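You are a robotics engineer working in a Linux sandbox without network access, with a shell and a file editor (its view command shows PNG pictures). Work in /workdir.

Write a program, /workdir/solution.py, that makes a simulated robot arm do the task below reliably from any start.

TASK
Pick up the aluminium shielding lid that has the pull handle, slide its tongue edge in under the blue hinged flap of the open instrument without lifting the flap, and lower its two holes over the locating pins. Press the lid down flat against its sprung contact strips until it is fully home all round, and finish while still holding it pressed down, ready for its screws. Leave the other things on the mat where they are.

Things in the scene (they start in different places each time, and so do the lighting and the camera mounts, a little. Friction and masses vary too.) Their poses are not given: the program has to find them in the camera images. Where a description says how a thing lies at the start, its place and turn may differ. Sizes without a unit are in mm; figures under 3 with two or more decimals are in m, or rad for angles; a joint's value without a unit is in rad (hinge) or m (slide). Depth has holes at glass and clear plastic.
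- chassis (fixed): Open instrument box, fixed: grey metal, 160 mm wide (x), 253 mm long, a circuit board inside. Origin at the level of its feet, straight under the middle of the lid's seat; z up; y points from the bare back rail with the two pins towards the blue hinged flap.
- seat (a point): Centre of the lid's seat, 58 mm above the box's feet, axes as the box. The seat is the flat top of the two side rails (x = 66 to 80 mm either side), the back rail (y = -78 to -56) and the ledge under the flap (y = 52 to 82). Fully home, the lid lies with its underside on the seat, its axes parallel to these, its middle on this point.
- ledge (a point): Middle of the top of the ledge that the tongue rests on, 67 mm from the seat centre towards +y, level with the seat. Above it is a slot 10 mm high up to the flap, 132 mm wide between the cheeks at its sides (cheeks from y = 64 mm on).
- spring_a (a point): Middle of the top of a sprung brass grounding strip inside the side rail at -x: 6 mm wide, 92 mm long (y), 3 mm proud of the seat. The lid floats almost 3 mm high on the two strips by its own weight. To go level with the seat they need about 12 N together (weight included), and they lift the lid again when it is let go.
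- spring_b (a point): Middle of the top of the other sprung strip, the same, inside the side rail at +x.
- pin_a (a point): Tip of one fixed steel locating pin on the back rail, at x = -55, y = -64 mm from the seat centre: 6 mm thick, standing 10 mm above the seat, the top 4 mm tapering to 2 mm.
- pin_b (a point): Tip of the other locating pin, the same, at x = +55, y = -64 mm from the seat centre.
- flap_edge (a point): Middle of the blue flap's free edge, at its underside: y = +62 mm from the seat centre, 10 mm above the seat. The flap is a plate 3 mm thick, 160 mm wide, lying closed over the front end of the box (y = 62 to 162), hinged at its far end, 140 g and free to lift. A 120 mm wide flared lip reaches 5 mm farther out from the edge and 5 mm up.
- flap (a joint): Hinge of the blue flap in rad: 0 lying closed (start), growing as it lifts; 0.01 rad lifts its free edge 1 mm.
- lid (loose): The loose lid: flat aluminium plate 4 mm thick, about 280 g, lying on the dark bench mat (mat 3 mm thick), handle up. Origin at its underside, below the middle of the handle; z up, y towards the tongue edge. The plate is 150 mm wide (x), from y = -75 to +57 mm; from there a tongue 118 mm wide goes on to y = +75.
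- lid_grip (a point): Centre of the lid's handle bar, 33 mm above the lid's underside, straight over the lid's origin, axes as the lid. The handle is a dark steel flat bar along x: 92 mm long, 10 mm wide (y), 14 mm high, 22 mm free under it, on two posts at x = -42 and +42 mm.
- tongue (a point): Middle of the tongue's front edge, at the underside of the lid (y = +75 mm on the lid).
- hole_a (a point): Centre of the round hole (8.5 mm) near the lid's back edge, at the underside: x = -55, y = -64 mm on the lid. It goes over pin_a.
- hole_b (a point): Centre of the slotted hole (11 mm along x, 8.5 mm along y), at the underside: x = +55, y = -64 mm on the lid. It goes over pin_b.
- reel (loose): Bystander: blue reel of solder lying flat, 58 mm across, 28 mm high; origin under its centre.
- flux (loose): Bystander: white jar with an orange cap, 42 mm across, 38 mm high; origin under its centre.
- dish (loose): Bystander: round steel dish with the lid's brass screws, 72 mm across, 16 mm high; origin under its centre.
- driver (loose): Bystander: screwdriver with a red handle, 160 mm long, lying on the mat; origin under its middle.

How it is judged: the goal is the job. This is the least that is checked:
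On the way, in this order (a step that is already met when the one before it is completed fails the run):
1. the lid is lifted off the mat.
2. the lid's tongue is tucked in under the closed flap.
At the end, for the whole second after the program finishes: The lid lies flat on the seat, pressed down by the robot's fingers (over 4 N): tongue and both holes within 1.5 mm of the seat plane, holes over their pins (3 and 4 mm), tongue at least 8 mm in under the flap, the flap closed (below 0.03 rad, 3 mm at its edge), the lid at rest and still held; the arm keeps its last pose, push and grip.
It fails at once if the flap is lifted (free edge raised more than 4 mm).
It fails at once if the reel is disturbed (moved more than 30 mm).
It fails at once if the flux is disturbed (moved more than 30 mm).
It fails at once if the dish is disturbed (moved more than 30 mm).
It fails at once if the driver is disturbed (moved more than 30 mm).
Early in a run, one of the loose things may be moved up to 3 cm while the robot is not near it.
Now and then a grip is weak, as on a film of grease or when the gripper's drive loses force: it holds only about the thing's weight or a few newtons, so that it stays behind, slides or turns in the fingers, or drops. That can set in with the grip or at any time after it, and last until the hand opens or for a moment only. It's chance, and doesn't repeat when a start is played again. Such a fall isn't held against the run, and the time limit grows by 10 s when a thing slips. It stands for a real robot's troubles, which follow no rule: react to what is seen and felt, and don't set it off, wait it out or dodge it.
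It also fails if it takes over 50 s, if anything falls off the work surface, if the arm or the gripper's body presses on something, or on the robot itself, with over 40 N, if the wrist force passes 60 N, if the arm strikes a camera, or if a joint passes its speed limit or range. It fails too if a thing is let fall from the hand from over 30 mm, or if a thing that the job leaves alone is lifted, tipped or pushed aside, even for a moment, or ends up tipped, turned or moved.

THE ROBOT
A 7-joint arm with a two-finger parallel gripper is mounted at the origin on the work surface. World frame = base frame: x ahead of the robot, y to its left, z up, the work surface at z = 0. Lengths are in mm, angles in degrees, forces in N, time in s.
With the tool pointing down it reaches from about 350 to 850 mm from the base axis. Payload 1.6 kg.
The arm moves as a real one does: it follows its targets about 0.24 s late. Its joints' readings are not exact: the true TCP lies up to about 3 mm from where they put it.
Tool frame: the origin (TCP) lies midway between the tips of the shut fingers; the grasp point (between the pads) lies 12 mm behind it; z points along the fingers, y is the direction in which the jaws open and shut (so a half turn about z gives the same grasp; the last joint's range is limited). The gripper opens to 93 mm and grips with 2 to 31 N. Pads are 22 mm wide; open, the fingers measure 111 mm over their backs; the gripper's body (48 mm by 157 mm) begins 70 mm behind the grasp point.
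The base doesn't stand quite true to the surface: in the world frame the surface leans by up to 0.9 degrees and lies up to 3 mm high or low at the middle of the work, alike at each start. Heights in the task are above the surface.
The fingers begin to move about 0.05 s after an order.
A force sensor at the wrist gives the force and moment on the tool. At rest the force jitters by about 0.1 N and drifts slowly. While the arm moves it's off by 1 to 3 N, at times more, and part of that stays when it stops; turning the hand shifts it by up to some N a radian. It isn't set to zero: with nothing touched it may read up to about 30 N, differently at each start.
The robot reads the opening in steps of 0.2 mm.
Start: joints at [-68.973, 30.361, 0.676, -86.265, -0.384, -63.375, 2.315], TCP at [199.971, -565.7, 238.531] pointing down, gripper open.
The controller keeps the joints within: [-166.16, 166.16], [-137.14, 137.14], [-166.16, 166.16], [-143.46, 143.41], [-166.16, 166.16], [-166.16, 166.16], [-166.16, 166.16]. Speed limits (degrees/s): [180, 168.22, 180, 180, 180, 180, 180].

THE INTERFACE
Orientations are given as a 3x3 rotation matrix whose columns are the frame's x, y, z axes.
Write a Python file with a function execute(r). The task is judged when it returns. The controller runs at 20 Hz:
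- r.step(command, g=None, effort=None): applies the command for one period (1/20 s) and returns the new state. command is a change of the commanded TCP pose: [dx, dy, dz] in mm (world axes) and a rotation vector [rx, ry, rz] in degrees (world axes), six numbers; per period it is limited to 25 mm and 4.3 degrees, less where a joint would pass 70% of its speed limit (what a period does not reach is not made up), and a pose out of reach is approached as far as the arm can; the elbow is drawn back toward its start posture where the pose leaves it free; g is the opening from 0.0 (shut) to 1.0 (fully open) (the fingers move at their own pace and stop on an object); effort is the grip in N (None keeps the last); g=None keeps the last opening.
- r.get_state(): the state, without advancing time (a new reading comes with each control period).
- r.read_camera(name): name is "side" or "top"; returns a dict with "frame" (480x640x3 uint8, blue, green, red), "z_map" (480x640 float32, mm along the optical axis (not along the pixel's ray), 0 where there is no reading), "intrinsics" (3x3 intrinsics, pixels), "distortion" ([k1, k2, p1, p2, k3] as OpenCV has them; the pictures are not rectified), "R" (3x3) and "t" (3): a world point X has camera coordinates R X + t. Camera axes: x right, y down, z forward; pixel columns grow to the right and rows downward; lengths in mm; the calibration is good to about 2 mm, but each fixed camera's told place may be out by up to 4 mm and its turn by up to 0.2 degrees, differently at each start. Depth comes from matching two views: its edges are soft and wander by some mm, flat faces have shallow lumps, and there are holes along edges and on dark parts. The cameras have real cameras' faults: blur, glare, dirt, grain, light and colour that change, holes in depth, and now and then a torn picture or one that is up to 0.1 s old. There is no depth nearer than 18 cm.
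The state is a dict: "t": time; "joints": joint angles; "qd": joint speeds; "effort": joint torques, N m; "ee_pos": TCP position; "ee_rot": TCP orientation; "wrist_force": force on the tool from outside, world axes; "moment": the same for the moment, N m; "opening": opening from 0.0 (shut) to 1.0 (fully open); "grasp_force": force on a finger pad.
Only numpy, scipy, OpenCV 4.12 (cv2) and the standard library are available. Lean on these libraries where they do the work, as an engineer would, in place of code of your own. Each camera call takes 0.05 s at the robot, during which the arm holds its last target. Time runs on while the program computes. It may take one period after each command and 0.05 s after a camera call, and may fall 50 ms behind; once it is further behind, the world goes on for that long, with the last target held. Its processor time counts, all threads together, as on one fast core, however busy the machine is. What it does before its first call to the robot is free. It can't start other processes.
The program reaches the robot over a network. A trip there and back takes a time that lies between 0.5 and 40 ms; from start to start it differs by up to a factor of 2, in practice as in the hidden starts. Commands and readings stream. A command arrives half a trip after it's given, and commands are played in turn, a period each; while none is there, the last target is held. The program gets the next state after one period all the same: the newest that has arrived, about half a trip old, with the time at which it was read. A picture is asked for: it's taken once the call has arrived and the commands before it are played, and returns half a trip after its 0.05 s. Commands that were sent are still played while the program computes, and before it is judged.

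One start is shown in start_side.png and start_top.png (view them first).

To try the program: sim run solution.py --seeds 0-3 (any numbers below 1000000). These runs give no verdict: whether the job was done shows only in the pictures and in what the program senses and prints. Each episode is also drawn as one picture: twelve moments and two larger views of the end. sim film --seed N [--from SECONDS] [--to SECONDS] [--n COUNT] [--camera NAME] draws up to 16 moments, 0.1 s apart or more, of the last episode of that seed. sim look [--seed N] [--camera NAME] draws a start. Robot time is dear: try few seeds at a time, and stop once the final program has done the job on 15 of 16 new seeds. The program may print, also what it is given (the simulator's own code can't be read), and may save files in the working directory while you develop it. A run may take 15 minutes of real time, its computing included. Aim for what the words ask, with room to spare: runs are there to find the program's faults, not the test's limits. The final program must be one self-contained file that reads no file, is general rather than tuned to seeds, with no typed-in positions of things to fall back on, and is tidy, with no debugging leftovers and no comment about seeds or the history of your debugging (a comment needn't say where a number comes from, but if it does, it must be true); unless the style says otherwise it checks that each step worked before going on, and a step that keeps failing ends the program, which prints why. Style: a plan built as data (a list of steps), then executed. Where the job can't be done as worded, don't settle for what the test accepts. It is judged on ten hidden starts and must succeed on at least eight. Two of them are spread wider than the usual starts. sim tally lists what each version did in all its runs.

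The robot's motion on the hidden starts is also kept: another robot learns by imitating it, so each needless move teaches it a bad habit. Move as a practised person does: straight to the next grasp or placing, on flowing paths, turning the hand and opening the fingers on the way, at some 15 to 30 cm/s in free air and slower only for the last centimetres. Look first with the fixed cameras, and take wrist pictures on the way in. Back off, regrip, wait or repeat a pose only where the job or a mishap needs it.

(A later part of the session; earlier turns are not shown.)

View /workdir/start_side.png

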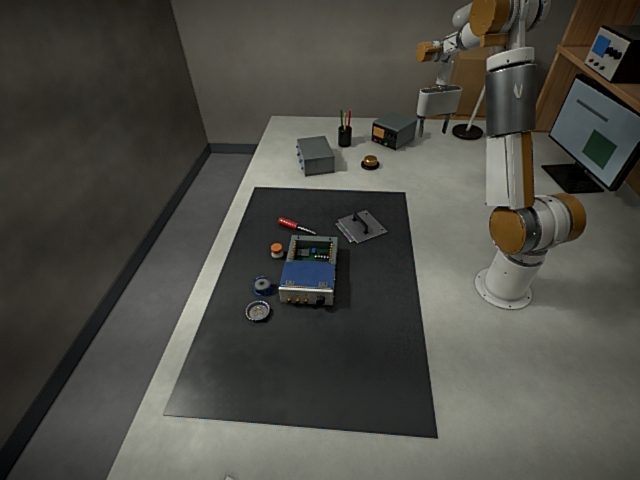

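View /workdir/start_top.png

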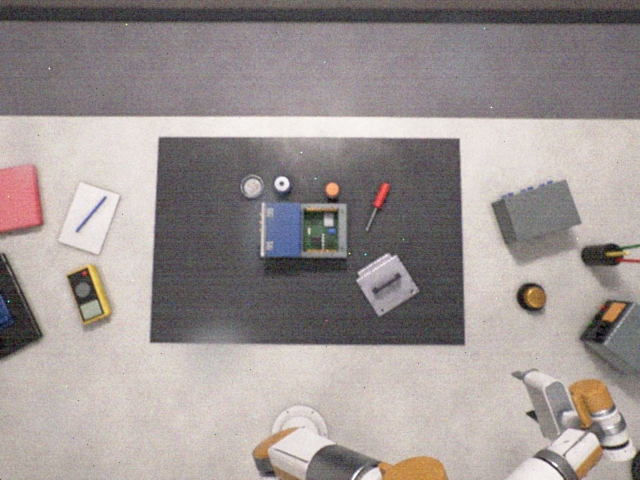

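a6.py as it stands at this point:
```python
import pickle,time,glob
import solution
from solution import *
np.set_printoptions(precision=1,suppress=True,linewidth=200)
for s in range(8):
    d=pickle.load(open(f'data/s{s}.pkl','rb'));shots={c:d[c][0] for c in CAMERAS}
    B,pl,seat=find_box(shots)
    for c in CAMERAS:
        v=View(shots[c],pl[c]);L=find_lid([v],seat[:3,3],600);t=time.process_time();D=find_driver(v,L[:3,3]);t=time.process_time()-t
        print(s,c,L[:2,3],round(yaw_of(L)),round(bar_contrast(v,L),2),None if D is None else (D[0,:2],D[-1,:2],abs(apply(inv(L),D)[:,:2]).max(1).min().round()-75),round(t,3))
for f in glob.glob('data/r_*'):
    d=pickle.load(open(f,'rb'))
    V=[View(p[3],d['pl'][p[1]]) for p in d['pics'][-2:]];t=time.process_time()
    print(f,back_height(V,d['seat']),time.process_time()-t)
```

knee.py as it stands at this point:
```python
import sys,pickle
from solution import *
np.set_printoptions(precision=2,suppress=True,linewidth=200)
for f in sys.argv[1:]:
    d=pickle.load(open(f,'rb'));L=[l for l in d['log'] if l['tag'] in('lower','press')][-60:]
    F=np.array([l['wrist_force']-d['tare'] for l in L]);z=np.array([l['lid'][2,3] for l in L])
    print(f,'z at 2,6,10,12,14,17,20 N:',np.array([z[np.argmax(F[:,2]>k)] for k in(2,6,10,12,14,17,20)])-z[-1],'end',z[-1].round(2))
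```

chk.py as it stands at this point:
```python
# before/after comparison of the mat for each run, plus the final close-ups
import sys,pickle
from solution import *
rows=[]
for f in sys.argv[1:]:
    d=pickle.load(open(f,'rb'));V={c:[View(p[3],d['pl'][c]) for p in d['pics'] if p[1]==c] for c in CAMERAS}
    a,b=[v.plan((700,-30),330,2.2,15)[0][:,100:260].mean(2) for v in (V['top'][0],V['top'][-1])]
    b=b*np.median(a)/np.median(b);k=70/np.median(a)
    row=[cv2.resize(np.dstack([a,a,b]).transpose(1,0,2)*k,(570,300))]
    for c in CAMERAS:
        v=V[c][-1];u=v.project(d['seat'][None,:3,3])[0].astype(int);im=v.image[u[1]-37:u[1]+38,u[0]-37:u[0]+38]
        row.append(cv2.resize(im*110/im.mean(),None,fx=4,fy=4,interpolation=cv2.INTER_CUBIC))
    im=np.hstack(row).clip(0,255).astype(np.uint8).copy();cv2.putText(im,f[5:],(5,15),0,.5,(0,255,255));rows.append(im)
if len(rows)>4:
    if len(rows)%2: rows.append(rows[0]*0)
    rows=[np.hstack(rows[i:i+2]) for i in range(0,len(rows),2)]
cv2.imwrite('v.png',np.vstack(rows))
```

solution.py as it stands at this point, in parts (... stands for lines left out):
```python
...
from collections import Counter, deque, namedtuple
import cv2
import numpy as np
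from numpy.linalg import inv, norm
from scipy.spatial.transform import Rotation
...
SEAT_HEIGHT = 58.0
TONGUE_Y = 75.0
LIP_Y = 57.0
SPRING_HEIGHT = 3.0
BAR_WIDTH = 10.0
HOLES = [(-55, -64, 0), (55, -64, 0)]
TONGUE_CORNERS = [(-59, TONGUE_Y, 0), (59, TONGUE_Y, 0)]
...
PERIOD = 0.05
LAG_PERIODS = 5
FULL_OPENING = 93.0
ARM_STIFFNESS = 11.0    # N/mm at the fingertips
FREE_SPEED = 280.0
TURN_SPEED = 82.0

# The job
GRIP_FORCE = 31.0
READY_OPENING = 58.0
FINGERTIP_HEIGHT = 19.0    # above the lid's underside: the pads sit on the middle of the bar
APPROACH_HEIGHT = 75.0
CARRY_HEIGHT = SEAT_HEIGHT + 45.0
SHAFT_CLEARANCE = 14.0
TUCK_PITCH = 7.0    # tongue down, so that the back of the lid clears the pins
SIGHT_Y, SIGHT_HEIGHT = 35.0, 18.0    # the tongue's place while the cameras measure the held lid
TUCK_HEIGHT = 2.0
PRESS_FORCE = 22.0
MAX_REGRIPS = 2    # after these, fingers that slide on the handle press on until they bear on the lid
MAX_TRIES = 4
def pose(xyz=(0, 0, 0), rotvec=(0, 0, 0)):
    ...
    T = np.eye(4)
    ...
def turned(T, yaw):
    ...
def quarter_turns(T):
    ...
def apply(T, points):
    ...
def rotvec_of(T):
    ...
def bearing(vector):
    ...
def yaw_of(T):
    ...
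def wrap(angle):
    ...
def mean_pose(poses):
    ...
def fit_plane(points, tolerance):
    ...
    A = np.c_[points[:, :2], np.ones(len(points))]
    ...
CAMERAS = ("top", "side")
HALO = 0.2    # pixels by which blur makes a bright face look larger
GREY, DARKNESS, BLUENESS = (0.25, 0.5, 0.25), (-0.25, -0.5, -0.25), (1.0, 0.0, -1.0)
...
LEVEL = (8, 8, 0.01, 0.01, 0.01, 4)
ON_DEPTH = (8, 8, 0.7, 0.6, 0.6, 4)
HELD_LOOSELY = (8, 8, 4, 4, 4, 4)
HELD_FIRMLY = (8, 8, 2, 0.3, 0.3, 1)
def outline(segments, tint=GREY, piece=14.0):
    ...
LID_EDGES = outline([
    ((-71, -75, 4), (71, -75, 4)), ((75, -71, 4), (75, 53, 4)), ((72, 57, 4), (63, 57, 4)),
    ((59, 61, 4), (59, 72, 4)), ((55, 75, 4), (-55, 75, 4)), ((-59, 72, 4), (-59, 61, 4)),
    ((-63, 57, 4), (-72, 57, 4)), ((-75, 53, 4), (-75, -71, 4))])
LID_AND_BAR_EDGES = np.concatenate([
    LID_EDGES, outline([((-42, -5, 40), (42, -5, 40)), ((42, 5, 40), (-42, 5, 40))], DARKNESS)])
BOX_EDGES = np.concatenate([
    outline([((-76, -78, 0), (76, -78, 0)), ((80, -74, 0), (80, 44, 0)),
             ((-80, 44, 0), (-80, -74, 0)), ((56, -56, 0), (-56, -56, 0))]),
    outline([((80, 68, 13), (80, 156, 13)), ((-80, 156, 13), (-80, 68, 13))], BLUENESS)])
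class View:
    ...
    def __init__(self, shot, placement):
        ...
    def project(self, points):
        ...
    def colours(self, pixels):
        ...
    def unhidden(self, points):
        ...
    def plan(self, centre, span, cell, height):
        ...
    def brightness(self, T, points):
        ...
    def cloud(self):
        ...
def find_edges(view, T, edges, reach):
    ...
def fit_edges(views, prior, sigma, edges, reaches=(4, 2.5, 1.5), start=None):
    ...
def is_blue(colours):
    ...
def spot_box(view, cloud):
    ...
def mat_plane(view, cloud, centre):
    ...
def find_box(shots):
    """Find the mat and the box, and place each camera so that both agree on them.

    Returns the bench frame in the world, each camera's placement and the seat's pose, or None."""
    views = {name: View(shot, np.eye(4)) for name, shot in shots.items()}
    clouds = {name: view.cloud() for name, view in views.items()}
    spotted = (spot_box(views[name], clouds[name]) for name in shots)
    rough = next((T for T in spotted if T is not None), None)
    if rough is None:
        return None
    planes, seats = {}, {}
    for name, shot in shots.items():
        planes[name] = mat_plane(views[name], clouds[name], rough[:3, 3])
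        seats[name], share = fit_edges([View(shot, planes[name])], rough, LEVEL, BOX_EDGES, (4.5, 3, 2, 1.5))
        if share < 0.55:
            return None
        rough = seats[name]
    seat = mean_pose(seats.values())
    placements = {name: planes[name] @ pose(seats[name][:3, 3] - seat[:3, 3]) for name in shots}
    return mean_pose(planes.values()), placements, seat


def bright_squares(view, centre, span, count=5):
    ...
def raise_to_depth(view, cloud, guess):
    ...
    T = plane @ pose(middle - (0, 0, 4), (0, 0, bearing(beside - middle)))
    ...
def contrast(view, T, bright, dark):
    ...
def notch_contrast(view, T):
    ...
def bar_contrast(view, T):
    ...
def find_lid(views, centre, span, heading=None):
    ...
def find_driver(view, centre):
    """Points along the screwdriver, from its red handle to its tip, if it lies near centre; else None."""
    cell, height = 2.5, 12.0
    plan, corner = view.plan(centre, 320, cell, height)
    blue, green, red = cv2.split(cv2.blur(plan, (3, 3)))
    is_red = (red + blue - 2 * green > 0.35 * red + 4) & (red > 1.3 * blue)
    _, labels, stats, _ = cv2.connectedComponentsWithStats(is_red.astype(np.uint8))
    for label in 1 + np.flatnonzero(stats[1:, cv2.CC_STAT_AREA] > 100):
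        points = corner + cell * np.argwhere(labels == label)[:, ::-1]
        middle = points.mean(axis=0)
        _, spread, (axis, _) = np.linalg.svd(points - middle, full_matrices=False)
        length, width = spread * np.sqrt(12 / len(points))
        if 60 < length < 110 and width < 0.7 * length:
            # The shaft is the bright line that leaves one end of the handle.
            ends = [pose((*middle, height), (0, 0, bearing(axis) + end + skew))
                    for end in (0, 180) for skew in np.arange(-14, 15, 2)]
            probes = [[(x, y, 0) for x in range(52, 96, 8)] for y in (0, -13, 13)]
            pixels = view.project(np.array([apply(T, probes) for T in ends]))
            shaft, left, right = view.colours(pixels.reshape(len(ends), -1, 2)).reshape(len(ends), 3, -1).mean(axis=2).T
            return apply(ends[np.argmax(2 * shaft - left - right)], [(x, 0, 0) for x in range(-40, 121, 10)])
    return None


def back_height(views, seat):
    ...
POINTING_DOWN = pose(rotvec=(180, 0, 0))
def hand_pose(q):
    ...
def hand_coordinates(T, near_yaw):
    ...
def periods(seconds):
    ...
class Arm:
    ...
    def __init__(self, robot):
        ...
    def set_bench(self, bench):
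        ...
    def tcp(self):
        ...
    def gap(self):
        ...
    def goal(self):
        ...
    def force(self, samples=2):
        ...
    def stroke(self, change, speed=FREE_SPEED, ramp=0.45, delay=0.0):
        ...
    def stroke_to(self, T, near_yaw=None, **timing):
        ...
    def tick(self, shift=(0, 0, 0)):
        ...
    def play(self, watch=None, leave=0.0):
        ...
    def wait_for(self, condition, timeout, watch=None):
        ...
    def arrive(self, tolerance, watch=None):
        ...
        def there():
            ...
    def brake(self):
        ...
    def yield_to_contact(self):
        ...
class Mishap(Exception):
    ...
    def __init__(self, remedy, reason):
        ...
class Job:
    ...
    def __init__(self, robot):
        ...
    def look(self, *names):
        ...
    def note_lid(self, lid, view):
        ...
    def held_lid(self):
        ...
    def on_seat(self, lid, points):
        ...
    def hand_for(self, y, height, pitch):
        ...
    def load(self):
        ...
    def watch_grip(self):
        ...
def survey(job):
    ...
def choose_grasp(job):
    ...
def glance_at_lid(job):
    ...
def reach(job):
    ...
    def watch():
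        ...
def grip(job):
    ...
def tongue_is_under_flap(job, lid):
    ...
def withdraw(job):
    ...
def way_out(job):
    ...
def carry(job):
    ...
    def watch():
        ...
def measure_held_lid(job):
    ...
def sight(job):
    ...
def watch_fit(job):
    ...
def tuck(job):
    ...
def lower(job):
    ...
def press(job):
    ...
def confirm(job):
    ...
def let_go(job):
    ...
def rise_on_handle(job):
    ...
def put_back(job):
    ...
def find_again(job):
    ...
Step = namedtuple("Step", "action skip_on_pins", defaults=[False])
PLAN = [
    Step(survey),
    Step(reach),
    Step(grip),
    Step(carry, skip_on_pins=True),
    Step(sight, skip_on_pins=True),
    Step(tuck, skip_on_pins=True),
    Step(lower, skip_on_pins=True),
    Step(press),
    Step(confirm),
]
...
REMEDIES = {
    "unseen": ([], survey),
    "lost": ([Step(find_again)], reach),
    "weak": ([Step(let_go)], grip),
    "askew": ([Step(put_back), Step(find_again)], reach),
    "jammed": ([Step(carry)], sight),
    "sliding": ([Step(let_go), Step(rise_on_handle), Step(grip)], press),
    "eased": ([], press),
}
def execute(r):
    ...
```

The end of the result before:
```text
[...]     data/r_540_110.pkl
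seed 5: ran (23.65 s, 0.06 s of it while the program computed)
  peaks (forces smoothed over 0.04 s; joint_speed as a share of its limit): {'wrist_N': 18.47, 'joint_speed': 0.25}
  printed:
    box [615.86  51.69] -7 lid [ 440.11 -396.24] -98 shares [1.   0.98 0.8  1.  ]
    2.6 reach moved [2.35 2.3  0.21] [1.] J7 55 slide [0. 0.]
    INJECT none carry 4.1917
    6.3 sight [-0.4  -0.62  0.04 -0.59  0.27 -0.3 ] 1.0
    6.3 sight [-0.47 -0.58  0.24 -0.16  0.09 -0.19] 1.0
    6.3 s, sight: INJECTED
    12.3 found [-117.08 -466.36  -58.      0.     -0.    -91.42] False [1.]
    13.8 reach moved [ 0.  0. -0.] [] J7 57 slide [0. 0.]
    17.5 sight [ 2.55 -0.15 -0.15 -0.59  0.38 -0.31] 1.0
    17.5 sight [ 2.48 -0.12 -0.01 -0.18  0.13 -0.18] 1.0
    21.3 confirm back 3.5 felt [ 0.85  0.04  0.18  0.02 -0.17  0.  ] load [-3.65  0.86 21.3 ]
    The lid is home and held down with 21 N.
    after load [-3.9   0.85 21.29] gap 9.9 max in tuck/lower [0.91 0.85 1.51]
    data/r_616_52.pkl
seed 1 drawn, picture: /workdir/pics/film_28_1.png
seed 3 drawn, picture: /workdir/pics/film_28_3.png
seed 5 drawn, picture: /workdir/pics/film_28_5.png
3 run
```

```bash
cd /workdir; (cat solution.py dev_tail.py fault.py; echo "CASES={(540,110):('drop','carry',38)}") > devf.py; rm data/r_*; sim run devf.py --seeds 3
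```

```bash
cd /workdir; sed -n '/^class Mishap/,$p' solution.py; awk 'length>120{print FILENAME": "FNR}' solution.py
```

```text
seed 3: ran (18.48 s)
  peaks (forces smoothed over 0.04 s; joint_speed as a share of its limit): {'wrist_N': 20.04, 'joint_speed': 0.19}
  printed:
    box [540.05 110.26] 3 lid [ 506.34 -242.39] -38 shares [1.  1.  0.9 1. ]
    3.1 reach moved [20.81  5.58  0.05] [0.97] J7 19 slide [0. 0.]
    INJECT drop carry 5.3333
    5.9 s, carry: the lid slipped out of the fingers
    7.9 found [ -6.91 -57.16   8.95  -5.33  -0.33  -0.06] False [0.9]
    10.3 reach moved [0. 0. 0.] [] J7 13 slide [0. 0.]
    12.3 sight [-0.26 -1.59 -0.62 -0.26  0.4  -0.36] 0.93
    12.3 sight [-0.27 -1.58 -0.54 -0.08  0.08 -0.34] 0.93
    16.2 confirm back 3.1 felt [ 0.55 -0.02  0.01  0.04 -0.13  0.02] load [-3.96  1.04 21.79]
    The lid is home and held down with 22 N.
    after load [-4.08  0.89 22.25] gap 9.9 max in tuck/lower [0.73 0.79 1.15]
    data/r_540_110.pkl
seed 3 drawn, picture: /workdir/pics/film_29_3.png
1 run
```

```text
class Mishap(Exception):
    """Something went wrong; remedy is a key of REMEDIES."""

    def __init__(self, remedy, reason):
        super().__init__(reason)
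        self.remedy = remedy


class Job:
    """The robot and what is known about the scene."""

    def __init__(self, robot):
        self.robot = robot
        self.arm = Arm(robot)
        self.home = self.arm.tcp
        self.placements = None    # per camera, see View
        self.seat = None
        self.lid = None           # where the lid was last seen lying
        self.driver = None        # points along the screwdriver, if it lies near the lid
        self.first_grasp = None   # hand coordinates at the lid's place on the mat
        self.grasp = None         # planned pose of the hand on the lid
        self.hold = None          # pose of the lid in the hand
        self.place_yaw = None     # the hand's yaw over the box
        self.tare = None          # wrist force with the lid hanging free
        self.on_pins = False
        self.regrips = 0

    def look(self, *names):
        return [View(self.robot.read_camera(name), self.placements[name]) for name in names]

    def note_lid(self, lid, view):
        self.lid = lid
        driver = find_driver(view, lid[:3, 3])
        if driver is not None:
            self.driver = driver

    def held_lid(self):
        return self.arm.tcp @ self.hold

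    def on_seat(self, lid, points):
        """Points of the lid in the seat's frame."""
        return apply(inv(self.seat) @ lid, points)

    def hand_for(self, y, height, pitch):
        """Hand pose that puts the tongue's edge at y and height over the seat, with the lid pitched onto it."""
        return self.seat @ pose((0, y, height), (-pitch, 0, 0)) @ pose((0, -TONGUE_Y, 0)) @ inv(self.hold)

    def load(self):
        """Force that the box puts on the lid."""
        return self.arm.force() - self.tare

    def watch_grip(self):
        if self.arm.gap < BAR_WIDTH / 2:
            raise Mishap("lost", "the lid slipped out of the fingers")


def survey(job):
    """Find the mat, the box and the lid with both cameras."""
    shots = {name: job.robot.read_camera(name) for name in CAMERAS}
    box = find_box(shots)
    if box is None:
        raise Mishap("unseen", "the box is not in sight")
    bench, job.placements, job.seat = box
    job.arm.set_bench(bench)
    views = [View(shots[name], job.placements[name]) for name in CAMERAS]
    lid = find_lid(views, job.seat[:3, 3], 600)
    if lid is None:
        raise Mishap("unseen", "the lid is not in sight")
    job.note_lid(lid, views[0])


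def choose_grasp(job):
    """Pick the way round and the windings of the hand that turn it least and keep the last joint in range."""
    options = []
    for flip in (0, 180):
        pick, place = (bearing(T[:3, 3]) + wrap(yaw_of(T) + flip - bearing(T[:3, 3])) for T in (job.lid, job.seat))
        strain = max(abs(place - bearing(job.seat[:3, 3])) - 145, 0)
        options.append((abs(pick - job.arm.q[5]) + abs(place - pick) + 100 * strain, flip, pick, place))
    _, flip, pick_yaw, job.place_yaw = min(options)
    job.grasp = pose((0, 0, FINGERTIP_HEIGHT), (0, 0, flip)) @ POINTING_DOWN
    job.hold = inv(job.grasp)
    return pick_yaw


def glance_at_lid(job):
    """See where the lid lies now, in case it was moved, while the arm goes on."""
    for name in ("side", "top"):
        views = job.look(name)
        job.arm.tick()
        lid, share = fit_edges(views, job.lid, LEVEL, LID_EDGES)
        if share < 0.8:
            job.arm.tick()
            lid = find_lid(views, job.lid[:3, 3], 45, yaw_of(job.lid))
        if lid is not None:
            job.note_lid(lid, views[0])
            return
    raise Mishap("lost", "the lid is no longer where it was")


def reach(job):
    """Swing over the handle and down round it, with a last look on the way in."""
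    arm = job.arm
    pick_yaw = choose_grasp(job)
    arm.opening = READY_OPENING
    over = arm.stroke_to(job.lid @ pose((0, 0, APPROACH_HEIGHT)) @ job.grasp, pick_yaw)
    end = arm.stroke_to(job.lid @ job.grasp, speed=150, ramp=0.5, delay=over - 0.35)
    if job.first_grasp is None:
        arm.play(leave=end - over + 0.2)
        glance_at_lid(job)
        arm.stroke_to(job.lid @ job.grasp, speed=120, ramp=0.25)
        job.first_grasp = arm.goal
    free = arm.force(6)

    def watch():
        if arm.force()[2] - free[2] > 12:
            arm.yield_to_contact()
            raise Mishap("lost", "the fingers landed on something")

    if not arm.arrive(3.0, watch):
        raise Mishap("lost", "the hand cannot get to the handle")


def grip(job):
    arm = job.arm
    arm.opening = 0.0
    firm = arm.wait_for(lambda: arm.state["grasp_force"] > 0.7 * GRIP_FORCE and arm.gap < BAR_WIDTH + 2, 0.9)
    if abs(arm.gap - BAR_WIDTH) > 3:
        raise Mishap("lost", "the fingers did not close on the handle")
    if not firm:
        raise Mishap("weak", "the grip is weak")


def tongue_is_under_flap(job, lid):
    corners = job.on_seat(lid, TONGUE_CORNERS)
    return any(abs(x) < 80 and y > LIP_Y - 4 and -8 < z < 10 for x, y, z in corners)


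def withdraw(job):
    """Tip the lid's back up off the pins and draw the tongue out from under the flap."""
    arm = job.arm
    lid = inv(job.seat) @ job.held_lid()
    x, y, z = apply(lid, (0, TONGUE_Y, 0))
    z += np.clip(TUCK_HEIGHT - z, 0.5, TUCK_HEIGHT)
    tipped = (pose((x, y, z), (0, 0, yaw_of(lid))) @ pose(rotvec=(-TUCK_PITCH, 0, 0))
              @ pose((0, -TONGUE_Y, 0)) @ inv(job.hold))
    end = arm.stroke_to(job.seat @ tipped, speed=30, ramp=0.35)
    end = arm.stroke_to(job.seat @ pose((0, SIGHT_Y - y, 0)) @ tipped, speed=70, ramp=0.35, delay=end - 0.1)
    arm.stroke_to(job.hand_for(SIGHT_Y, SIGHT_HEIGHT, TUCK_PITCH), speed=60, ramp=0.3, delay=end - 0.25)


def way_out(job):
    """The shortest slide along the mat that takes the lid out from under the screwdriver's raised shaft."""
    lid = job.held_lid()
    if job.driver is None or lid[2, 3] > 10:
        return np.zeros(3)
    slides = []
    for side in quarter_turns(lid):
        x, y, _ = apply(inv(side), job.driver).T
        in_line = abs(y) < 75 + SHAFT_CLEARANCE
        slides.append(-side[:3, 0] * np.max(75 + SHAFT_CLEARANCE - x[in_line], initial=0))
    return min(slides, key=norm) * (1, 1, 0)


def carry(job):
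    """Bring the lid to just short of the slot, turning and tipping it on the way."""
    arm = job.arm
    job.on_pins = False
    if tongue_is_under_flap(job, job.held_lid()):
        withdraw(job)
    else:
        slide, start = way_out(job), 0.0
        if norm(slide) > 1:
            start = arm.stroke(np.r_[slide[:2], 1.5, 0, 0, 0], speed=100, ramp=0.25) - 0.1
        rise = max(CARRY_HEIGHT - job.held_lid()[2, 3], 25.0)
        arm.stroke(np.array([0, 0, rise, 0, 0, 0]), speed=200, ramp=0.4, delay=start)
        change = hand_coordinates(job.hand_for(SIGHT_Y, SIGHT_HEIGHT, TUCK_PITCH), job.place_yaw) - arm.goal
        end = arm.stroke(change * (1, 1, 0, 1, 1, 1), ramp=0.6, delay=start + 0.4)
        arm.stroke(change * (0, 0, 1, 0, 0, 0), speed=70, ramp=0.3, delay=max(end - 0.55, start + 0.7))

    def watch():
        job.watch_grip()
        if norm(arm.force() - arm.forces[0]) > 18:
            arm.yield_to_contact()
            raise Mishap("askew", "the lid bumped into something")

    if not arm.arrive(1.2, watch):
        raise Mishap("askew", "the hand cannot get to the box")


def measure_held_lid(job):
    """The held lid's pose as the cameras see it, or None."""
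    views = job.look(*CAMERAS)
    job.arm.tick()
    expected = job.held_lid()
    lid, share = fit_edges(views, expected, HELD_LOOSELY, LID_EDGES, (6, 4, 2.5, 1.5))
    if norm(rotvec_of(inv(expected) @ lid)) < 2.0:
        lid, share = fit_edges(views, expected, HELD_FIRMLY, LID_EDGES, (1.5,), start=lid)
    return lid if share > 0.6 else None


def sight(job):
    """Measure how the lid sits in the hand, against the box in the same cameras."""
    arm = job.arm
    arm.wait_for(lambda: arm.speed < 4, 0.4, job.watch_grip)
    for _ in range(3):
        lid = measure_held_lid(job)
        job.watch_grip()
        if lid is None:
            continue
        moved = inv(job.held_lid()) @ lid
        job.hold = inv(arm.tcp) @ lid
        if abs(moved[2, 3]) < 2.5 and norm(rotvec_of(moved)) < 2.0:
            break
    else:
        raise Mishap("askew", "the lid is not seen to rest in the fingers")
    off = job.grasp @ job.hold
    if off[2, 3] < -8 or norm(rotvec_of(off)) > 12 or abs(off[0, 3]) > 25:
        raise Mishap("askew", "the lid has shifted too far in the fingers")
    # The jaws centre the bar, so what is left across it is an offset between the cameras and the arm.
    offset = job.held_lid()[:3, 1] * off[1, 3]
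    arm.bench = arm.bench @ pose(-offset)
    arm.q[:3] += offset
    job.hold = job.hold @ pose((0, -off[1, 3], 0))
    job.tare = arm.force(4)


def watch_fit(job):
    """While the lid goes in, nothing should touch it before it reaches the springs."""
    job.watch_grip()
    above_springs = job.on_seat(job.held_lid(), HOLES)[:, 2].min() > SPRING_HEIGHT + 3
    if norm(job.load()) > (6 if above_springs else 25):
        job.arm.yield_to_contact()
        raise Mishap("jammed", "the lid caught on the way in")


def tuck(job):
    """Sink the tongue to the slot's height and slide it in until the holes are over the pins."""
    arm = job.arm
    y = job.on_seat(job.held_lid(), (0, TONGUE_Y, 0))[1]
    end = arm.stroke_to(job.hand_for(y, TUCK_HEIGHT, TUCK_PITCH), speed=60, ramp=0.3)
    arm.stroke_to(job.hand_for(TONGUE_Y, TUCK_HEIGHT, TUCK_PITCH), speed=60, ramp=0.4, delay=end - 0.4)
    arm.play(lambda: watch_fit(job), leave=0.1)
    if not tongue_is_under_flap(job, job.held_lid()):
        raise Mishap("jammed", "the tongue did not get under the flap")


def lower(job):
    """Swing the back of the lid down about the tongue, over the pins."""
    job.arm.stroke_to(job.hand_for(TONGUE_Y, SPRING_HEIGHT / 2, 0), speed=15, ramp=0.35)
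    job.arm.play(lambda: watch_fit(job), leave=0.1)
    job.on_pins = True


def press(job):
    """Push down until the force is steady, giving way sideways to the pins."""
    arm = job.arm
    under_way = deque([0.0], maxlen=LAG_PERIODS)
    recent = deque([0.0], maxlen=periods(0.3))
    for _ in range(periods(9.0)):
        load = job.load()
        shortfall = PRESS_FORCE - load[2] - ARM_STIFFNESS * sum(under_way)
        under_way.append(np.clip(0.04 * shortfall, -0.4, 0.4))
        sideways = 0.01 * (load[:2] - np.clip(load[:2], -3, 3))
        arm.tick((*sideways, -under_way[-1]))
        job.watch_grip()
        if job.on_seat(job.held_lid(), (0, 0, 0))[2] < -4 and job.regrips < MAX_REGRIPS:
            raise Mishap("sliding", "the fingers slide down the handle")
        recent.append(load[2])
        if abs(load[2] - PRESS_FORCE) < 3 and np.ptp(recent) < 1.2:
            return
    raise Mishap("sliding", "the pressing force does not build up")


def confirm(job):
    """Check by sight and by feel that the lid is home and still pressed."""
    views = job.look(*CAMERAS)
    job.arm.tick()
    job.watch_grip()
    felt = job.on_seat(job.held_lid(), (0, 0, 0))[2]
    if felt > 3.0 or back_height(views, job.seat) > 8.5:
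        raise Mishap("jammed", "the lid stands proud of its seat")
    if job.load()[2] < PRESS_FORCE - 6:
        raise Mishap("eased", "the pressing force fell away")


def let_go(job):
    job.arm.opening = READY_OPENING
    job.arm.wait_for(lambda: job.arm.gap > 3 * BAR_WIDTH, 0.6)


def rise_on_handle(job):
    """With the lid resting on its springs, bring the open fingers back to the middle of the bar."""
    along = (job.grasp @ job.hold)[0, 3]
    job.hold = inv(job.grasp) @ pose((along, 0, 0))
    job.regrips += 1
    job.arm.stroke_to(job.hand_for(TONGUE_Y, SPRING_HEIGHT, 0), speed=60, ramp=0.2)
    job.arm.arrive(1.5)


def put_back(job):
    """Set the lid down where it was picked up."""
    arm = job.arm
    top = max(CARRY_HEIGHT + FINGERTIP_HEIGHT + 15, arm.goal[2])
    end = arm.stroke(np.array([0, 0, top - arm.goal[2], 0, 0, 0]), speed=150, ramp=0.3)
    end = arm.stroke((job.first_grasp - arm.goal) * (1, 1, 0, 1, 1, 1), ramp=0.6, delay=end - 0.2)
    arm.stroke(job.first_grasp + (0, 0, 25, 0, 0, 0) - arm.goal, speed=180, delay=end - 0.35)
    arm.arrive(3.0, job.watch_grip)
    free = arm.force(3)
    while arm.q[2] > job.first_grasp[2] and arm.force()[2] - free[2] < 4:
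        arm.tick((0, 0, -0.7))


def find_again(job):
    """Open the hand, lift it clear and look for the lid; step aside unless it lies plainly on the mat."""
    arm = job.arm
    last = job.lid if arm.opening > 0 else job.held_lid()
    arm.brake()
    let_go(job)
    over_box = norm(last[:2, 3] - job.seat[:2, 3]) < 200
    top = max(arm.goal[2], 110 + SEAT_HEIGHT * over_box)
    end = arm.stroke(np.array([0, 0, top - arm.goal[2], 0, 0, 0]), ramp=0.3)
    lid = None
    if not over_box:
        arm.arrive(10.0)
        views = job.look(*CAMERAS)
        lid, end = find_lid(views, last[:3, 3], 120, yaw_of(last)), 0.0
    if lid is None or lid[2, 3] > 1:
        aside = job.home[:3, 3] - arm.goal[:3]
        arm.stroke(np.r_[aside * min(280 / norm(aside), 1), 0, 0, 0], delay=end - 0.25)
        arm.arrive(15.0)
        views = job.look(*CAMERAS)
        lid = find_lid(views, last[:3, 3], 200, yaw_of(last))
        if lid is None:
            lid = find_lid(views, job.seat[:3, 3], 600)
    if lid is None:
        raise Mishap("lost", "the lid is not in sight")
    job.note_lid(lid, views[0])
    holes = job.on_seat(lid, HOLES)
    job.on_pins = (job.tare is not None and norm((holes - HOLES)[:, :2], axis=1).max() < 3.0
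                   and holes[:, 2].max() < 6.5)


Step = namedtuple("Step", "action skip_on_pins", defaults=[False])

PLAN = [
    Step(survey),
    Step(reach),
    Step(grip),
    Step(carry, skip_on_pins=True),
    Step(sight, skip_on_pins=True),
    Step(tuck, skip_on_pins=True),
    Step(lower, skip_on_pins=True),
    Step(press),
    Step(confirm),
]

# Mishap: the steps that mend it, and the action with which the plan resumes
REMEDIES = {
    "unseen": ([], survey),
    "lost": ([Step(find_again)], reach),
    "weak": ([Step(let_go)], grip),
    "askew": ([Step(put_back), Step(find_again)], reach),
    "jammed": ([Step(carry)], sight),
    "sliding": ([Step(let_go), Step(rise_on_handle), Step(grip)], press),
    "eased": ([], press),
}


def execute(r):
    job = Job(r)
    steps = deque(PLAN)
    tries = Counter()
    while steps:
        step = steps.popleft()
        if step.skip_on_pins and job.on_pins:
            continue
        try:
            step.action(job)
        except Mishap as mishap:
            print(f"{job.arm.state['t']:.1f} s, {step.action.__name__}: {mishap}")
            tries[mishap.remedy] += 1
            if tries[mishap.remedy] >= MAX_TRIES:
                print(f"Giving up: {step.action.__name__} keeps failing.")
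                return
            remedy, resume = REMEDIES[mishap.remedy]
            steps = deque(remedy + PLAN[[s.action for s in PLAN].index(resume):])
    print(f"The lid is home and held down with {job.load()[2]:.0f} N.")
```

```bash
cd /workdir; python3 - <<'E'
s=open('solution.py').read()
def rep(a,b,n=1):
    global s
    assert s.count(a)==n,(s.count(a),a)
    s=s.replace(a,b)
rep('''    """Set the lid down where it was picked up."""
    arm = job.arm
''','''    """Set the lid down where it was picked up, unless lifting it would lift the flap."""
    arm = job.arm
    if tongue_is_under_flap(job):
        return
''')
rep('''def tongue_is_under_flap(job, lid):
    corners = job.on_seat(lid, TONGUE_CORNERS)''','''def tongue_is_under_flap(job):
    corners = job.on_seat(job.held_lid(), TONGUE_CORNERS)''')
rep("    if tongue_is_under_flap(job, job.held_lid()):\n        withdraw","    if tongue_is_under_flap(job):\n        withdraw")
rep("    if not tongue_is_under_flap(job, job.held_lid()):","    if not arm.wait_for(lambda: tongue_is_under_flap(job), 0.5, lambda: watch_fit(job)):")
rep("aside * min(280 / norm(aside), 1)","aside * 280 / max(norm(aside), 280)")
rep("share < 0.55","share < 0.4")
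rep("job.seat[:3, 3], 600)","job.seat[:3, 3], SEARCH_SPAN)",2)
rep("GRIP_FORCE = 31.0\n","SEARCH_SPAN = 720.0    # how far from the box the lid is looked for\nGRIP_FORCE = 31.0\n")
rep("count=5","count=8")
rep("def grip(job):\n",'def grip(job):\n    """Close the fingers and check that they hold the bar firmly."""\n')
rep('''            shaft, left, right = view.colours(pixels.reshape(len(ends), -1, 2)).reshape(len(ends), 3, -1).mean(axis=2).T
''','''            colours = view.colours(pixels.reshape(len(ends), -1, 2))
            shaft, left, right = colours.reshape(len(ends), 3, -1).mean(axis=2).T
''')
open('solution.py','w').write(s)
E
python3 a6.py | cut -c1-40 | head -16 | tr '\n' ';'; echo; rm -f data/r_*; cat solution.py dev_tail.py > dev.py; sim run dev.py --seeds 100-103; sim run dev.py --seeds 104-107; python3 knee.py data/r_*; python3 chk.py data/r_*
```

View /workdir/v.png

```text
0 top [ 521.6 -358.3] 86 0.43 (array([ 8;0 side [ 522.3 -358.6] 86 0.78 (array([ ;1 top [ 550.4 -287.9] 150 0.38 (array([ ;1 side [ 549.2 -286.8] 150 0.59 (array([;2 top [ 612.5 -252.9] -55 0.5 (array([ 8;2 side [ 613.6 -251.1] -55 0.78 (array([;3 top [ 506.3 -242.4] -38 0.41 None 0.01;3 side [ 505.4 -242.6] -38 0.9 None 0.00;4 top [ 551.1 -218. ] 19 0.41 (array([ 8;4 side [ 554.7 -216.8] 19 0.91 (array([ ;5 top [ 440.1 -396.2] -98 0.39 None 0.00;5 side [ 442.1 -399. ] -98 0.68 None 0.0;6 top [ 521.  -316.6] 125 0.42 (array([ ;6 side [ 519.7 -313.9] 125 0.78 (array([;7 top [ 492.1 -338.6] -161 0.52 (array([;7 side [ 492.7 -339.8] -160 0.62 (array(;
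seed 100: ran (12.25 s, 0.16 s of it while the program computed)
  peaks (forces smoothed over 0.04 s; joint_speed as a share of its limit): {'wrist_N': 19.12, 'joint_speed': 0.35}
  printed:
    box [479.17 173.42] -16 lid [ 462.12 -298.4 ] 38 shares [1.   0.94 1.   1.  ]
    3.0 reach moved [ 2.17 -1.67 -0.07] [1.] J7 -55 slide [0. 0.]
    6.6 sight [-0.11 -4.51 -1.47 -0.28  0.18 -0.42] 0.9
    6.6 sight [-0.14 -4.52 -1.31 -0.08  0.04 -0.39] 0.88
    9.9 confirm back 2.9 felt [ 0.56  0.03  0.94  0.03 -0.06 -0.02] load [-4.03 -1.31 21.44]
    The lid is home and held down with 21 N.
    after load [-3.96 -1.3  21.7 ] gap 9.9 max in tuck/lower [0.72 0.95 4.12]
    data/r_479_173.pkl
seed 101: ran (14.19 s, 0.13 s of it while the program computed)
  peaks (forces smoothed over 0.04 s; joint_speed as a share of its limit): {'wrist_N': 18.89, 'joint_speed': 0.51}
  printed:
    box [624.28   4.86] 3 lid [ 421.61 -254.98] 154 shares [1.   0.85 0.88 1.  ]
    3.2 reach moved [ 0.28 -2.08  0.29] [1.] J7 153 slide [0. 0.]
    7.8 sight [-0.84 -1.14 -0.29 -0.35  0.32 -0.45] 0.93
    7.8 sight [-0.87 -1.13 -0.17 -0.1   0.06 -0.39] 0.93
    11.9 confirm back 3.8 felt [ 1.45 -0.36 -0.42 -0.05 -0.2  -0.  ] load [-3.47  1.55 20.46]
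    The lid is home and held down with 20 N.
    after load [-4.05  1.54 21.37] gap 9.9 max in tuck/lower [1.12 0.59 1.25]
    data/r_624_5.pkl
seed 102: ran (13.51 s, 0.17 s of it while the program computed)
  peaks (forces smoothed over 0.04 s; joint_speed as a share of its limit): {'wrist_N': 19.41, 'joint_speed': 0.42}
  printed:
    box [561.38  10.06] -7 lid [ 545.64 -199.99] -173 shares [1.   0.64 0.8  1.  ]
    3.5 reach moved [22.57  0.31 -0.46] [0.3 1. ] J7 142 slide [-0.  0.]
    7.7 sight [ 4.01 -1.5   1.51 -1.74 -1.46 -0.42] 0.89
    7.7 sight [-0.09 -0.24 -0.14  0.05  0.01  0.03] 0.93
    7.7 sight [-0.08 -0.26 -0.03  0.04 -0.04  0.02] 0.93
    11.2 confirm back 3.3 felt [ 0.57 -0.25  1.58  0.03 -0.14  0.  ] load [-4.13  0.26 21.73]
    The lid is home and held down with 22 N.
    after load [-3.95  0.01 21.62] gap 9.9 max in tuck/lower [0.59 2.01 4.12]
    data/r_561_10.pkl
seed 103: ran (12.69 s, 0.23 s of it while the program computed)
  peaks (forces smoothed over 0.04 s; joint_speed as a share of its limit): {'wrist_N': 19.59, 'joint_speed': 0.2}
  printed:
    box [579.19  29.22] 12 lid [ 544.19 -309.49] -81 shares [0.96 1.   0.9  1.  ]
    3.3 reach moved [  8.76 -13.99   0.31] [0.97] J7 51 slide [-0.  0.]
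    6.4 sight [ 7.6   6.43  0.01  0.1  -0.99 -0.16] 0.99
    6.4 sight [ 7.6   6.36  0.21 -0.03 -0.15 -0.19] 0.99
    10.4 confirm back 4.2 felt [ 1.15 -0.62 -0.3  -0.06 -0.16 -0.01] load [-4.    1.32 21.41]
    The lid is home and held down with 21 N.
    after load [-4.25  1.21 21.88] gap 9.9 max in tuck/lower [0.68 0.58 0.7 ]
    data/r_579_29.pkl
seed 100 drawn, picture: /workdir/pics/film_33_100.png
seed 101 drawn, picture: /workdir/pics/film_33_101.png
seed 102 drawn, picture: /workdir/pics/film_33_102.png
seed 103 drawn, picture: /workdir/pics/film_33_103.png
4 run
seed 104: ran (12.57 s, 0.06 s of it while the program computed)
  peaks (forces smoothed over 0.04 s; joint_speed as a share of its limit): {'wrist_N': 19.41, 'joint_speed': 0.17}
  printed:
    box [588.94  70.9 ] -13 lid [ 554.41 -313.73] -78 shares [1.   0.74 0.9  1.  ]
    3.1 reach moved [0.1  0.01 0.07] [1.] J7 51 slide [-0.  0.]
    6.6 sight [-3.18 -0.42 -4.62 -1.56  1.1  -0.36] 1.0
    6.6 sight [-3.28 -0.28 -4.13 -0.46  0.31 -0.14] 0.99
    6.6 sight [ 0.16 -0.06 -0.73 -0.64  1.21 -0.17] 1.0
    6.6 sight [ 0.15 -0.01 -0.53 -0.29  0.33 -0.04] 1.0
    10.3 confirm back 3.4 felt [ 0.68  0.22  1.28  0.08 -0.17  0.01] load [-4.76  1.52 21.26]
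    The lid is home and held down with 21 N.
    after load [-4.97  1.56 21.67] gap 9.9 max in tuck/lower [0.87 0.7  3.19]
    data/r_589_71.pkl
seed 105: ran (13.08 s, 0.14 s of it while the program computed)
  peaks (forces smoothed over 0.04 s; joint_speed as a share of its limit): {'wrist_N': 19.92, 'joint_speed': 0.21}
  printed:
    box [562.77 153.83] 0 lid [ 540.6  -307.18] 9 shares [1.   0.98 1.   1.  ]
    3.2 reach moved [14.75 18.66 -0.08] [0.95] J7 -25 slide [-0. -0.]
    6.7 sight [ 0.11  0.92 -1.88 -0.5   0.39 -0.47] 1.0
    6.7 sight [ 0.1   0.96 -1.72 -0.15  0.07 -0.4 ] 1.0
    10.8 confirm back 3.3 felt [ 0.48 -0.34 -1.28  0.03 -0.1  -0.03] load [-3.91 -1.35 21.5 ]
    The lid is home and held down with 22 N.
    after load [-4.37 -1.52 22.13] gap 9.9 max in tuck/lower [0.64 0.78 0.83]
    data/r_563_154.pkl
seed 106: ran (12.44 s, 0.13 s of it while the program computed)
  peaks (forces smoothed over 0.04 s; joint_speed as a share of its limit): {'wrist_N': 19.97, 'joint_speed': 0.23}
  printed:
    box [569.13  38.95] -1 lid [ 506.41 -253.17] -97 shares [0.79 0.91 0.8  1.  ]
    3.1 reach moved [-0.55  0.89  0.04] [1.] J7 69 slide [0. 0.]
    6.3 sight [ 2.39 -0.99 -2.19 -0.57  0.84 -0.43] 0.96
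    6.3 sight [ 2.25 -0.95 -1.93 -0.17  0.2  -0.34] 0.93
    10.1 confirm back 4.1 felt [ 0.62  0.02 -0.55 -0.   -0.13  0.  ] load [-4.21  1.78 21.38]
    The lid is home and held down with 21 N.
    after load [-4.19  1.71 21.66] gap 9.9 max in tuck/lower [0.59 0.79 1.15]
    data/r_569_39.pkl
seed 107: ran (12.66 s, 0.12 s of it while the program computed)
  peaks (forces smoothed over 0.04 s; joint_speed as a share of its limit): {'wrist_N': 18.72, 'joint_speed': 0.27}
  printed:
    box [648.96  33.52] 8 lid [ 430.65 -370.78] -103 shares [0.87 0.94 0.8  1.  ]
    2.7 reach moved [0.2  1.21 0.31] [0.97] J7 59 slide [0. 0.]
    6.3 sight [-3.24 -2.61 -2.52 -1.12 -0.04 -0.33] 0.97
    6.3 sight [-3.27 -2.58 -2.33 -0.29 -0.01 -0.21] 0.97
    10.3 confirm back 3.3 felt [ 1.05 -0.25 -0.52 -0.05 -0.16 -0.  ] load [-4.71  1.5  20.33]
    The lid is home and held down with 20 N.
    after load [-5.3   1.53 21.04] gap 9.9 max in tuck/lower [0.63 0.65 0.8 ]
    data/r_649_34.pkl
seed 104 drawn, picture: /workdir/pics/film_37_104.png
seed 105 drawn, picture: /workdir/pics/film_37_105.png
seed 106 drawn, picture: /workdir/pics/film_37_106.png
seed 107 drawn, picture: /workdir/pics/film_37_107.png
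4 run
data/r_479_173.pkl z at 2,6,10,12,14,17,20 N: [5.96 2.08 0.83 0.19 0.05 0.02 0.  ] end 0.94
data/r_561_10.pkl z at 2,6,10,12,14,17,20 N: [ 6.38  1.97  1.22  0.91  0.43  0.06 -0.  ] end 1.57
data/r_563_154.pkl z at 2,6,10,12,14,17,20 N: [3.4  2.31 1.08 0.26 0.03 0.01 0.  ] end -1.28
data/r_569_39.pkl z at 2,6,10,12,14,17,20 N: [ 3.6   1.91  0.53  0.12  0.05  0.01 -0.  ] end -0.55
data/r_579_29.pkl z at 2,6,10,12,14,17,20 N: [ 3.9   2.07  0.79  0.08  0.08 -0.   -0.  ] end -0.31
data/r_589_71.pkl z at 2,6,10,12,14,17,20 N: [5.83 2.25 0.83 0.68 0.42 0.14 0.  ] end 1.28
data/r_624_5.pkl z at 2,6,10,12,14,17,20 N: [4.62 2.26 0.71 0.07 0.01 0.   0.  ] end -0.42
data/r_649_34.pkl z at 2,6,10,12,14,17,20 N: [3.58 2.01 0.73 0.2  0.04 0.   0.  ] end -0.52
```

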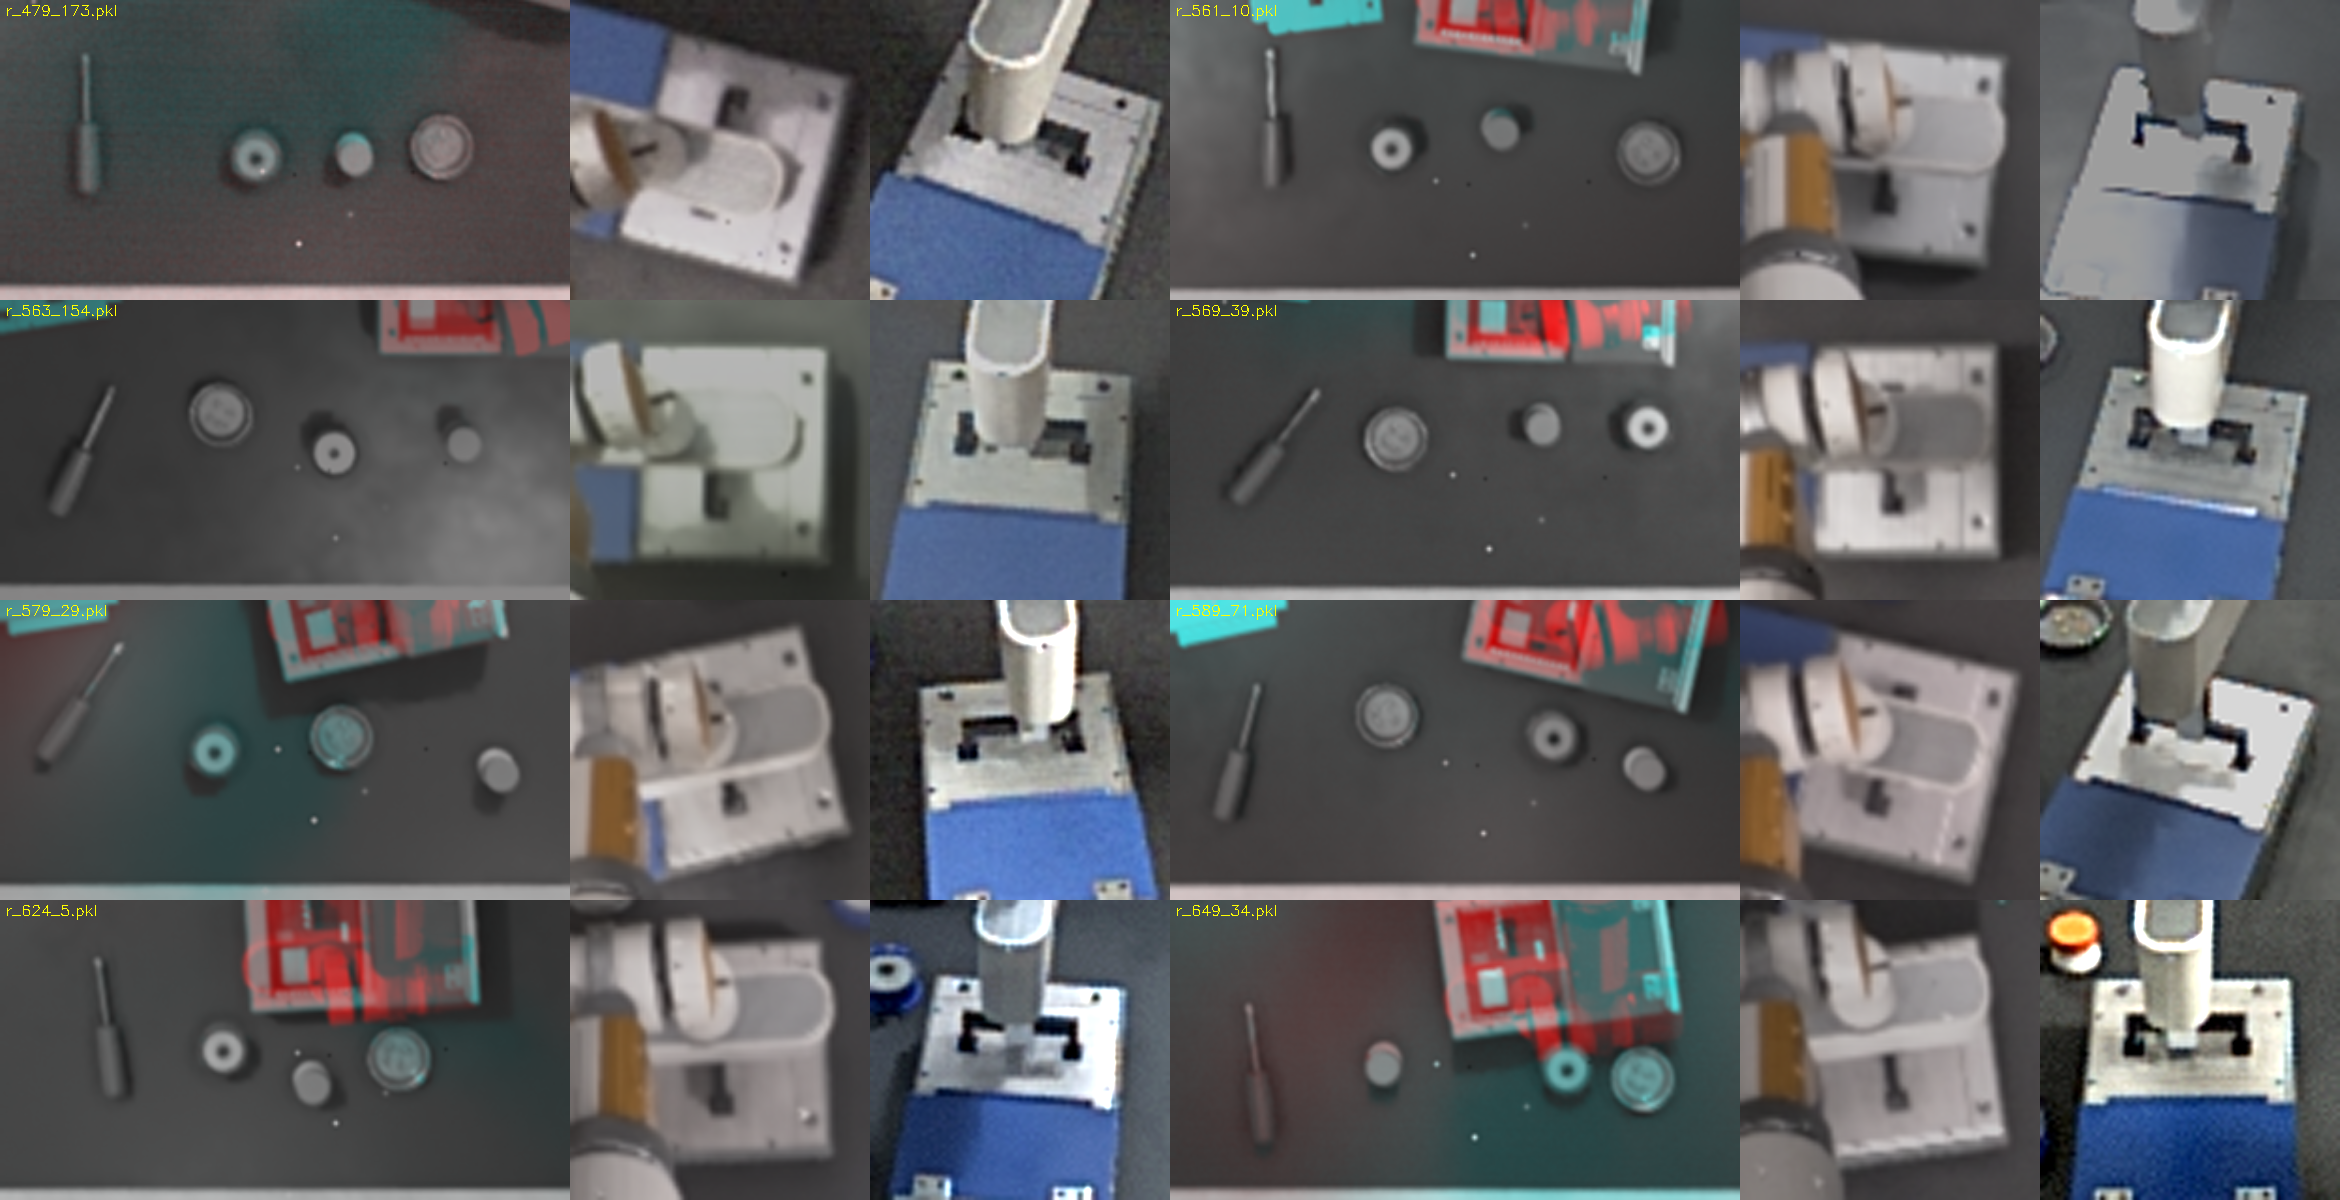

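```bash
cd /workdir; cat > cop.py <<'E'
import sys,pickle
from solution import *
np.set_printoptions(precision=2,suppress=True,linewidth=200)
A=[];b=[];R=[]
for f in sys.argv[1:]:
    d=pickle.load(open(f,'rb'));L=d['log']
    t=[l for l in L if l['tag']=='sight'][-1];lo=[l for l in L if l['tag']=='after'][-8:]
    F=np.mean([l['wrist_force'] for l in lo],0)-d['tare'];M=(np.mean([l['moment'] for l in lo],0)-t['moment'])*1000
    S=d['seat'][:3,:3];F=S.T@F;M=S.T@M
    R.append((f,F,M))
for f,F,M in R:
    Lv=225
    print(f,F,M.round(),'CoP x,y',np.array([-(M[1]+Lv*F[0])/F[2],(M[0]+140-Lv*F[1])/F[2]]).round())
E
python3 cop.py data/r_*
cat > a8.py <<'E'
import sys,pickle
from solution import *
np.set_printoptions(precision=2,suppress=True,linewidth=200)
for f in sys.argv[1:]:
    d=pickle.load(open(f,'rb'));L=d['log'];seat=d['seat']
    i=[k for k,l in enumerate(L) if l['tag']=='sight'][-1]
    j=[k for k,l in enumerate(L) if l['tag']=='carry'][-1]
    V=[View(p[3],d['pl'][p[1]]) for p in d['pics'] if p[0]=='sight'][-2:]
    exp=seat@L[j]['lid']; used=seat@L[i+2]['lid']; true_z=-L[-1]['lid'][2,3]
    out=[]
    for sg in((8,8,4,4,4,4),(8,8,4,.4,4,4)):
        T,sh=fit_edges(V,exp,sg,LID_EDGES,(6,4,2.5,1.5));r=rotvec_of(inv(exp)@T)
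        T2,sh=fit_edges(V,exp,HELD_FIRMLY,LID_EDGES,(1.5,),start=T)
        out.append(r)
    print(f,*out,'firm',(inv(used)@T2)[:3,3],'true z',round(true_z,2))
E
python3 a8.py data/r_*
```

```text
data/r_479_173.pkl [-3.48 -2.35 21.71] [-543.  731.    8.] CoP x,y [2. 6.]
data/r_561_10.pkl [-4.01 -0.43 21.63] [-580.  461.  -46.] CoP x,y [ 20. -16.]
data/r_563_154.pkl [-4.31 -1.42 22.05] [-430.  873.    3.] CoP x,y [4. 1.]
data/r_569_39.pkl [-4.12  1.65 21.53] [112. 870.   4.] CoP x,y [ 3. -5.]
data/r_579_29.pkl [-3.92  2.04 21.86] [166. 723. -13.] CoP x,y [ 7. -7.]
data/r_589_71.pkl [-5.17  0.39 21.69] [-266.  588.  -20.] CoP x,y [ 27. -10.]
data/r_624_5.pkl [-3.87  1.72 21.28] [118. 774. -15.] CoP x,y [ 5. -6.]
data/r_649_34.pkl [-4.99  2.17 21.1 ] [214. 876. -21.] CoP x,y [12. -6.]
data/r_479_173.pkl [-0.32  0.16 -0.43] [-0.09  0.34 -0.41] firm [0.02 0.01 0.13] true z -0.94
data/r_561_10.pkl [-1.55 -1.19 -0.05] [-0.33 -0.88  0.05] firm [-0.06  0.22  0.5 ] true z -1.59
data/r_563_154.pkl [-0.5   0.41 -0.45] [-0.23  0.4  -0.42] firm [ 0.01 -0.05  0.05] true z 1.28
data/r_569_39.pkl [-0.57  0.87 -0.25] [-0.16  1.09 -0.2 ] firm [ 0.   -0.09  0.06] true z 0.53
data/r_579_29.pkl [ 0.12 -1.02 -0.04] [ 0.04 -0.95 -0.03] firm [ 0.   -0.04  0.06] true z 0.29
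data/r_589_71.pkl [-1.09  1.51 -0.17] [-0.39  1.88 -0.03] firm [-0.05  0.07  0.42] true z -1.29
data/r_624_5.pkl [-0.32  0.34 -0.25] [-0.12  0.44 -0.25] firm [-0.03 -0.02  0.12] true z 0.41
data/r_649_34.pkl [-1.1  -0.01 -0.22] [-0.43  0.01 -0.16] firm [-0.04 -0.07  0.08] true z 0.51
```

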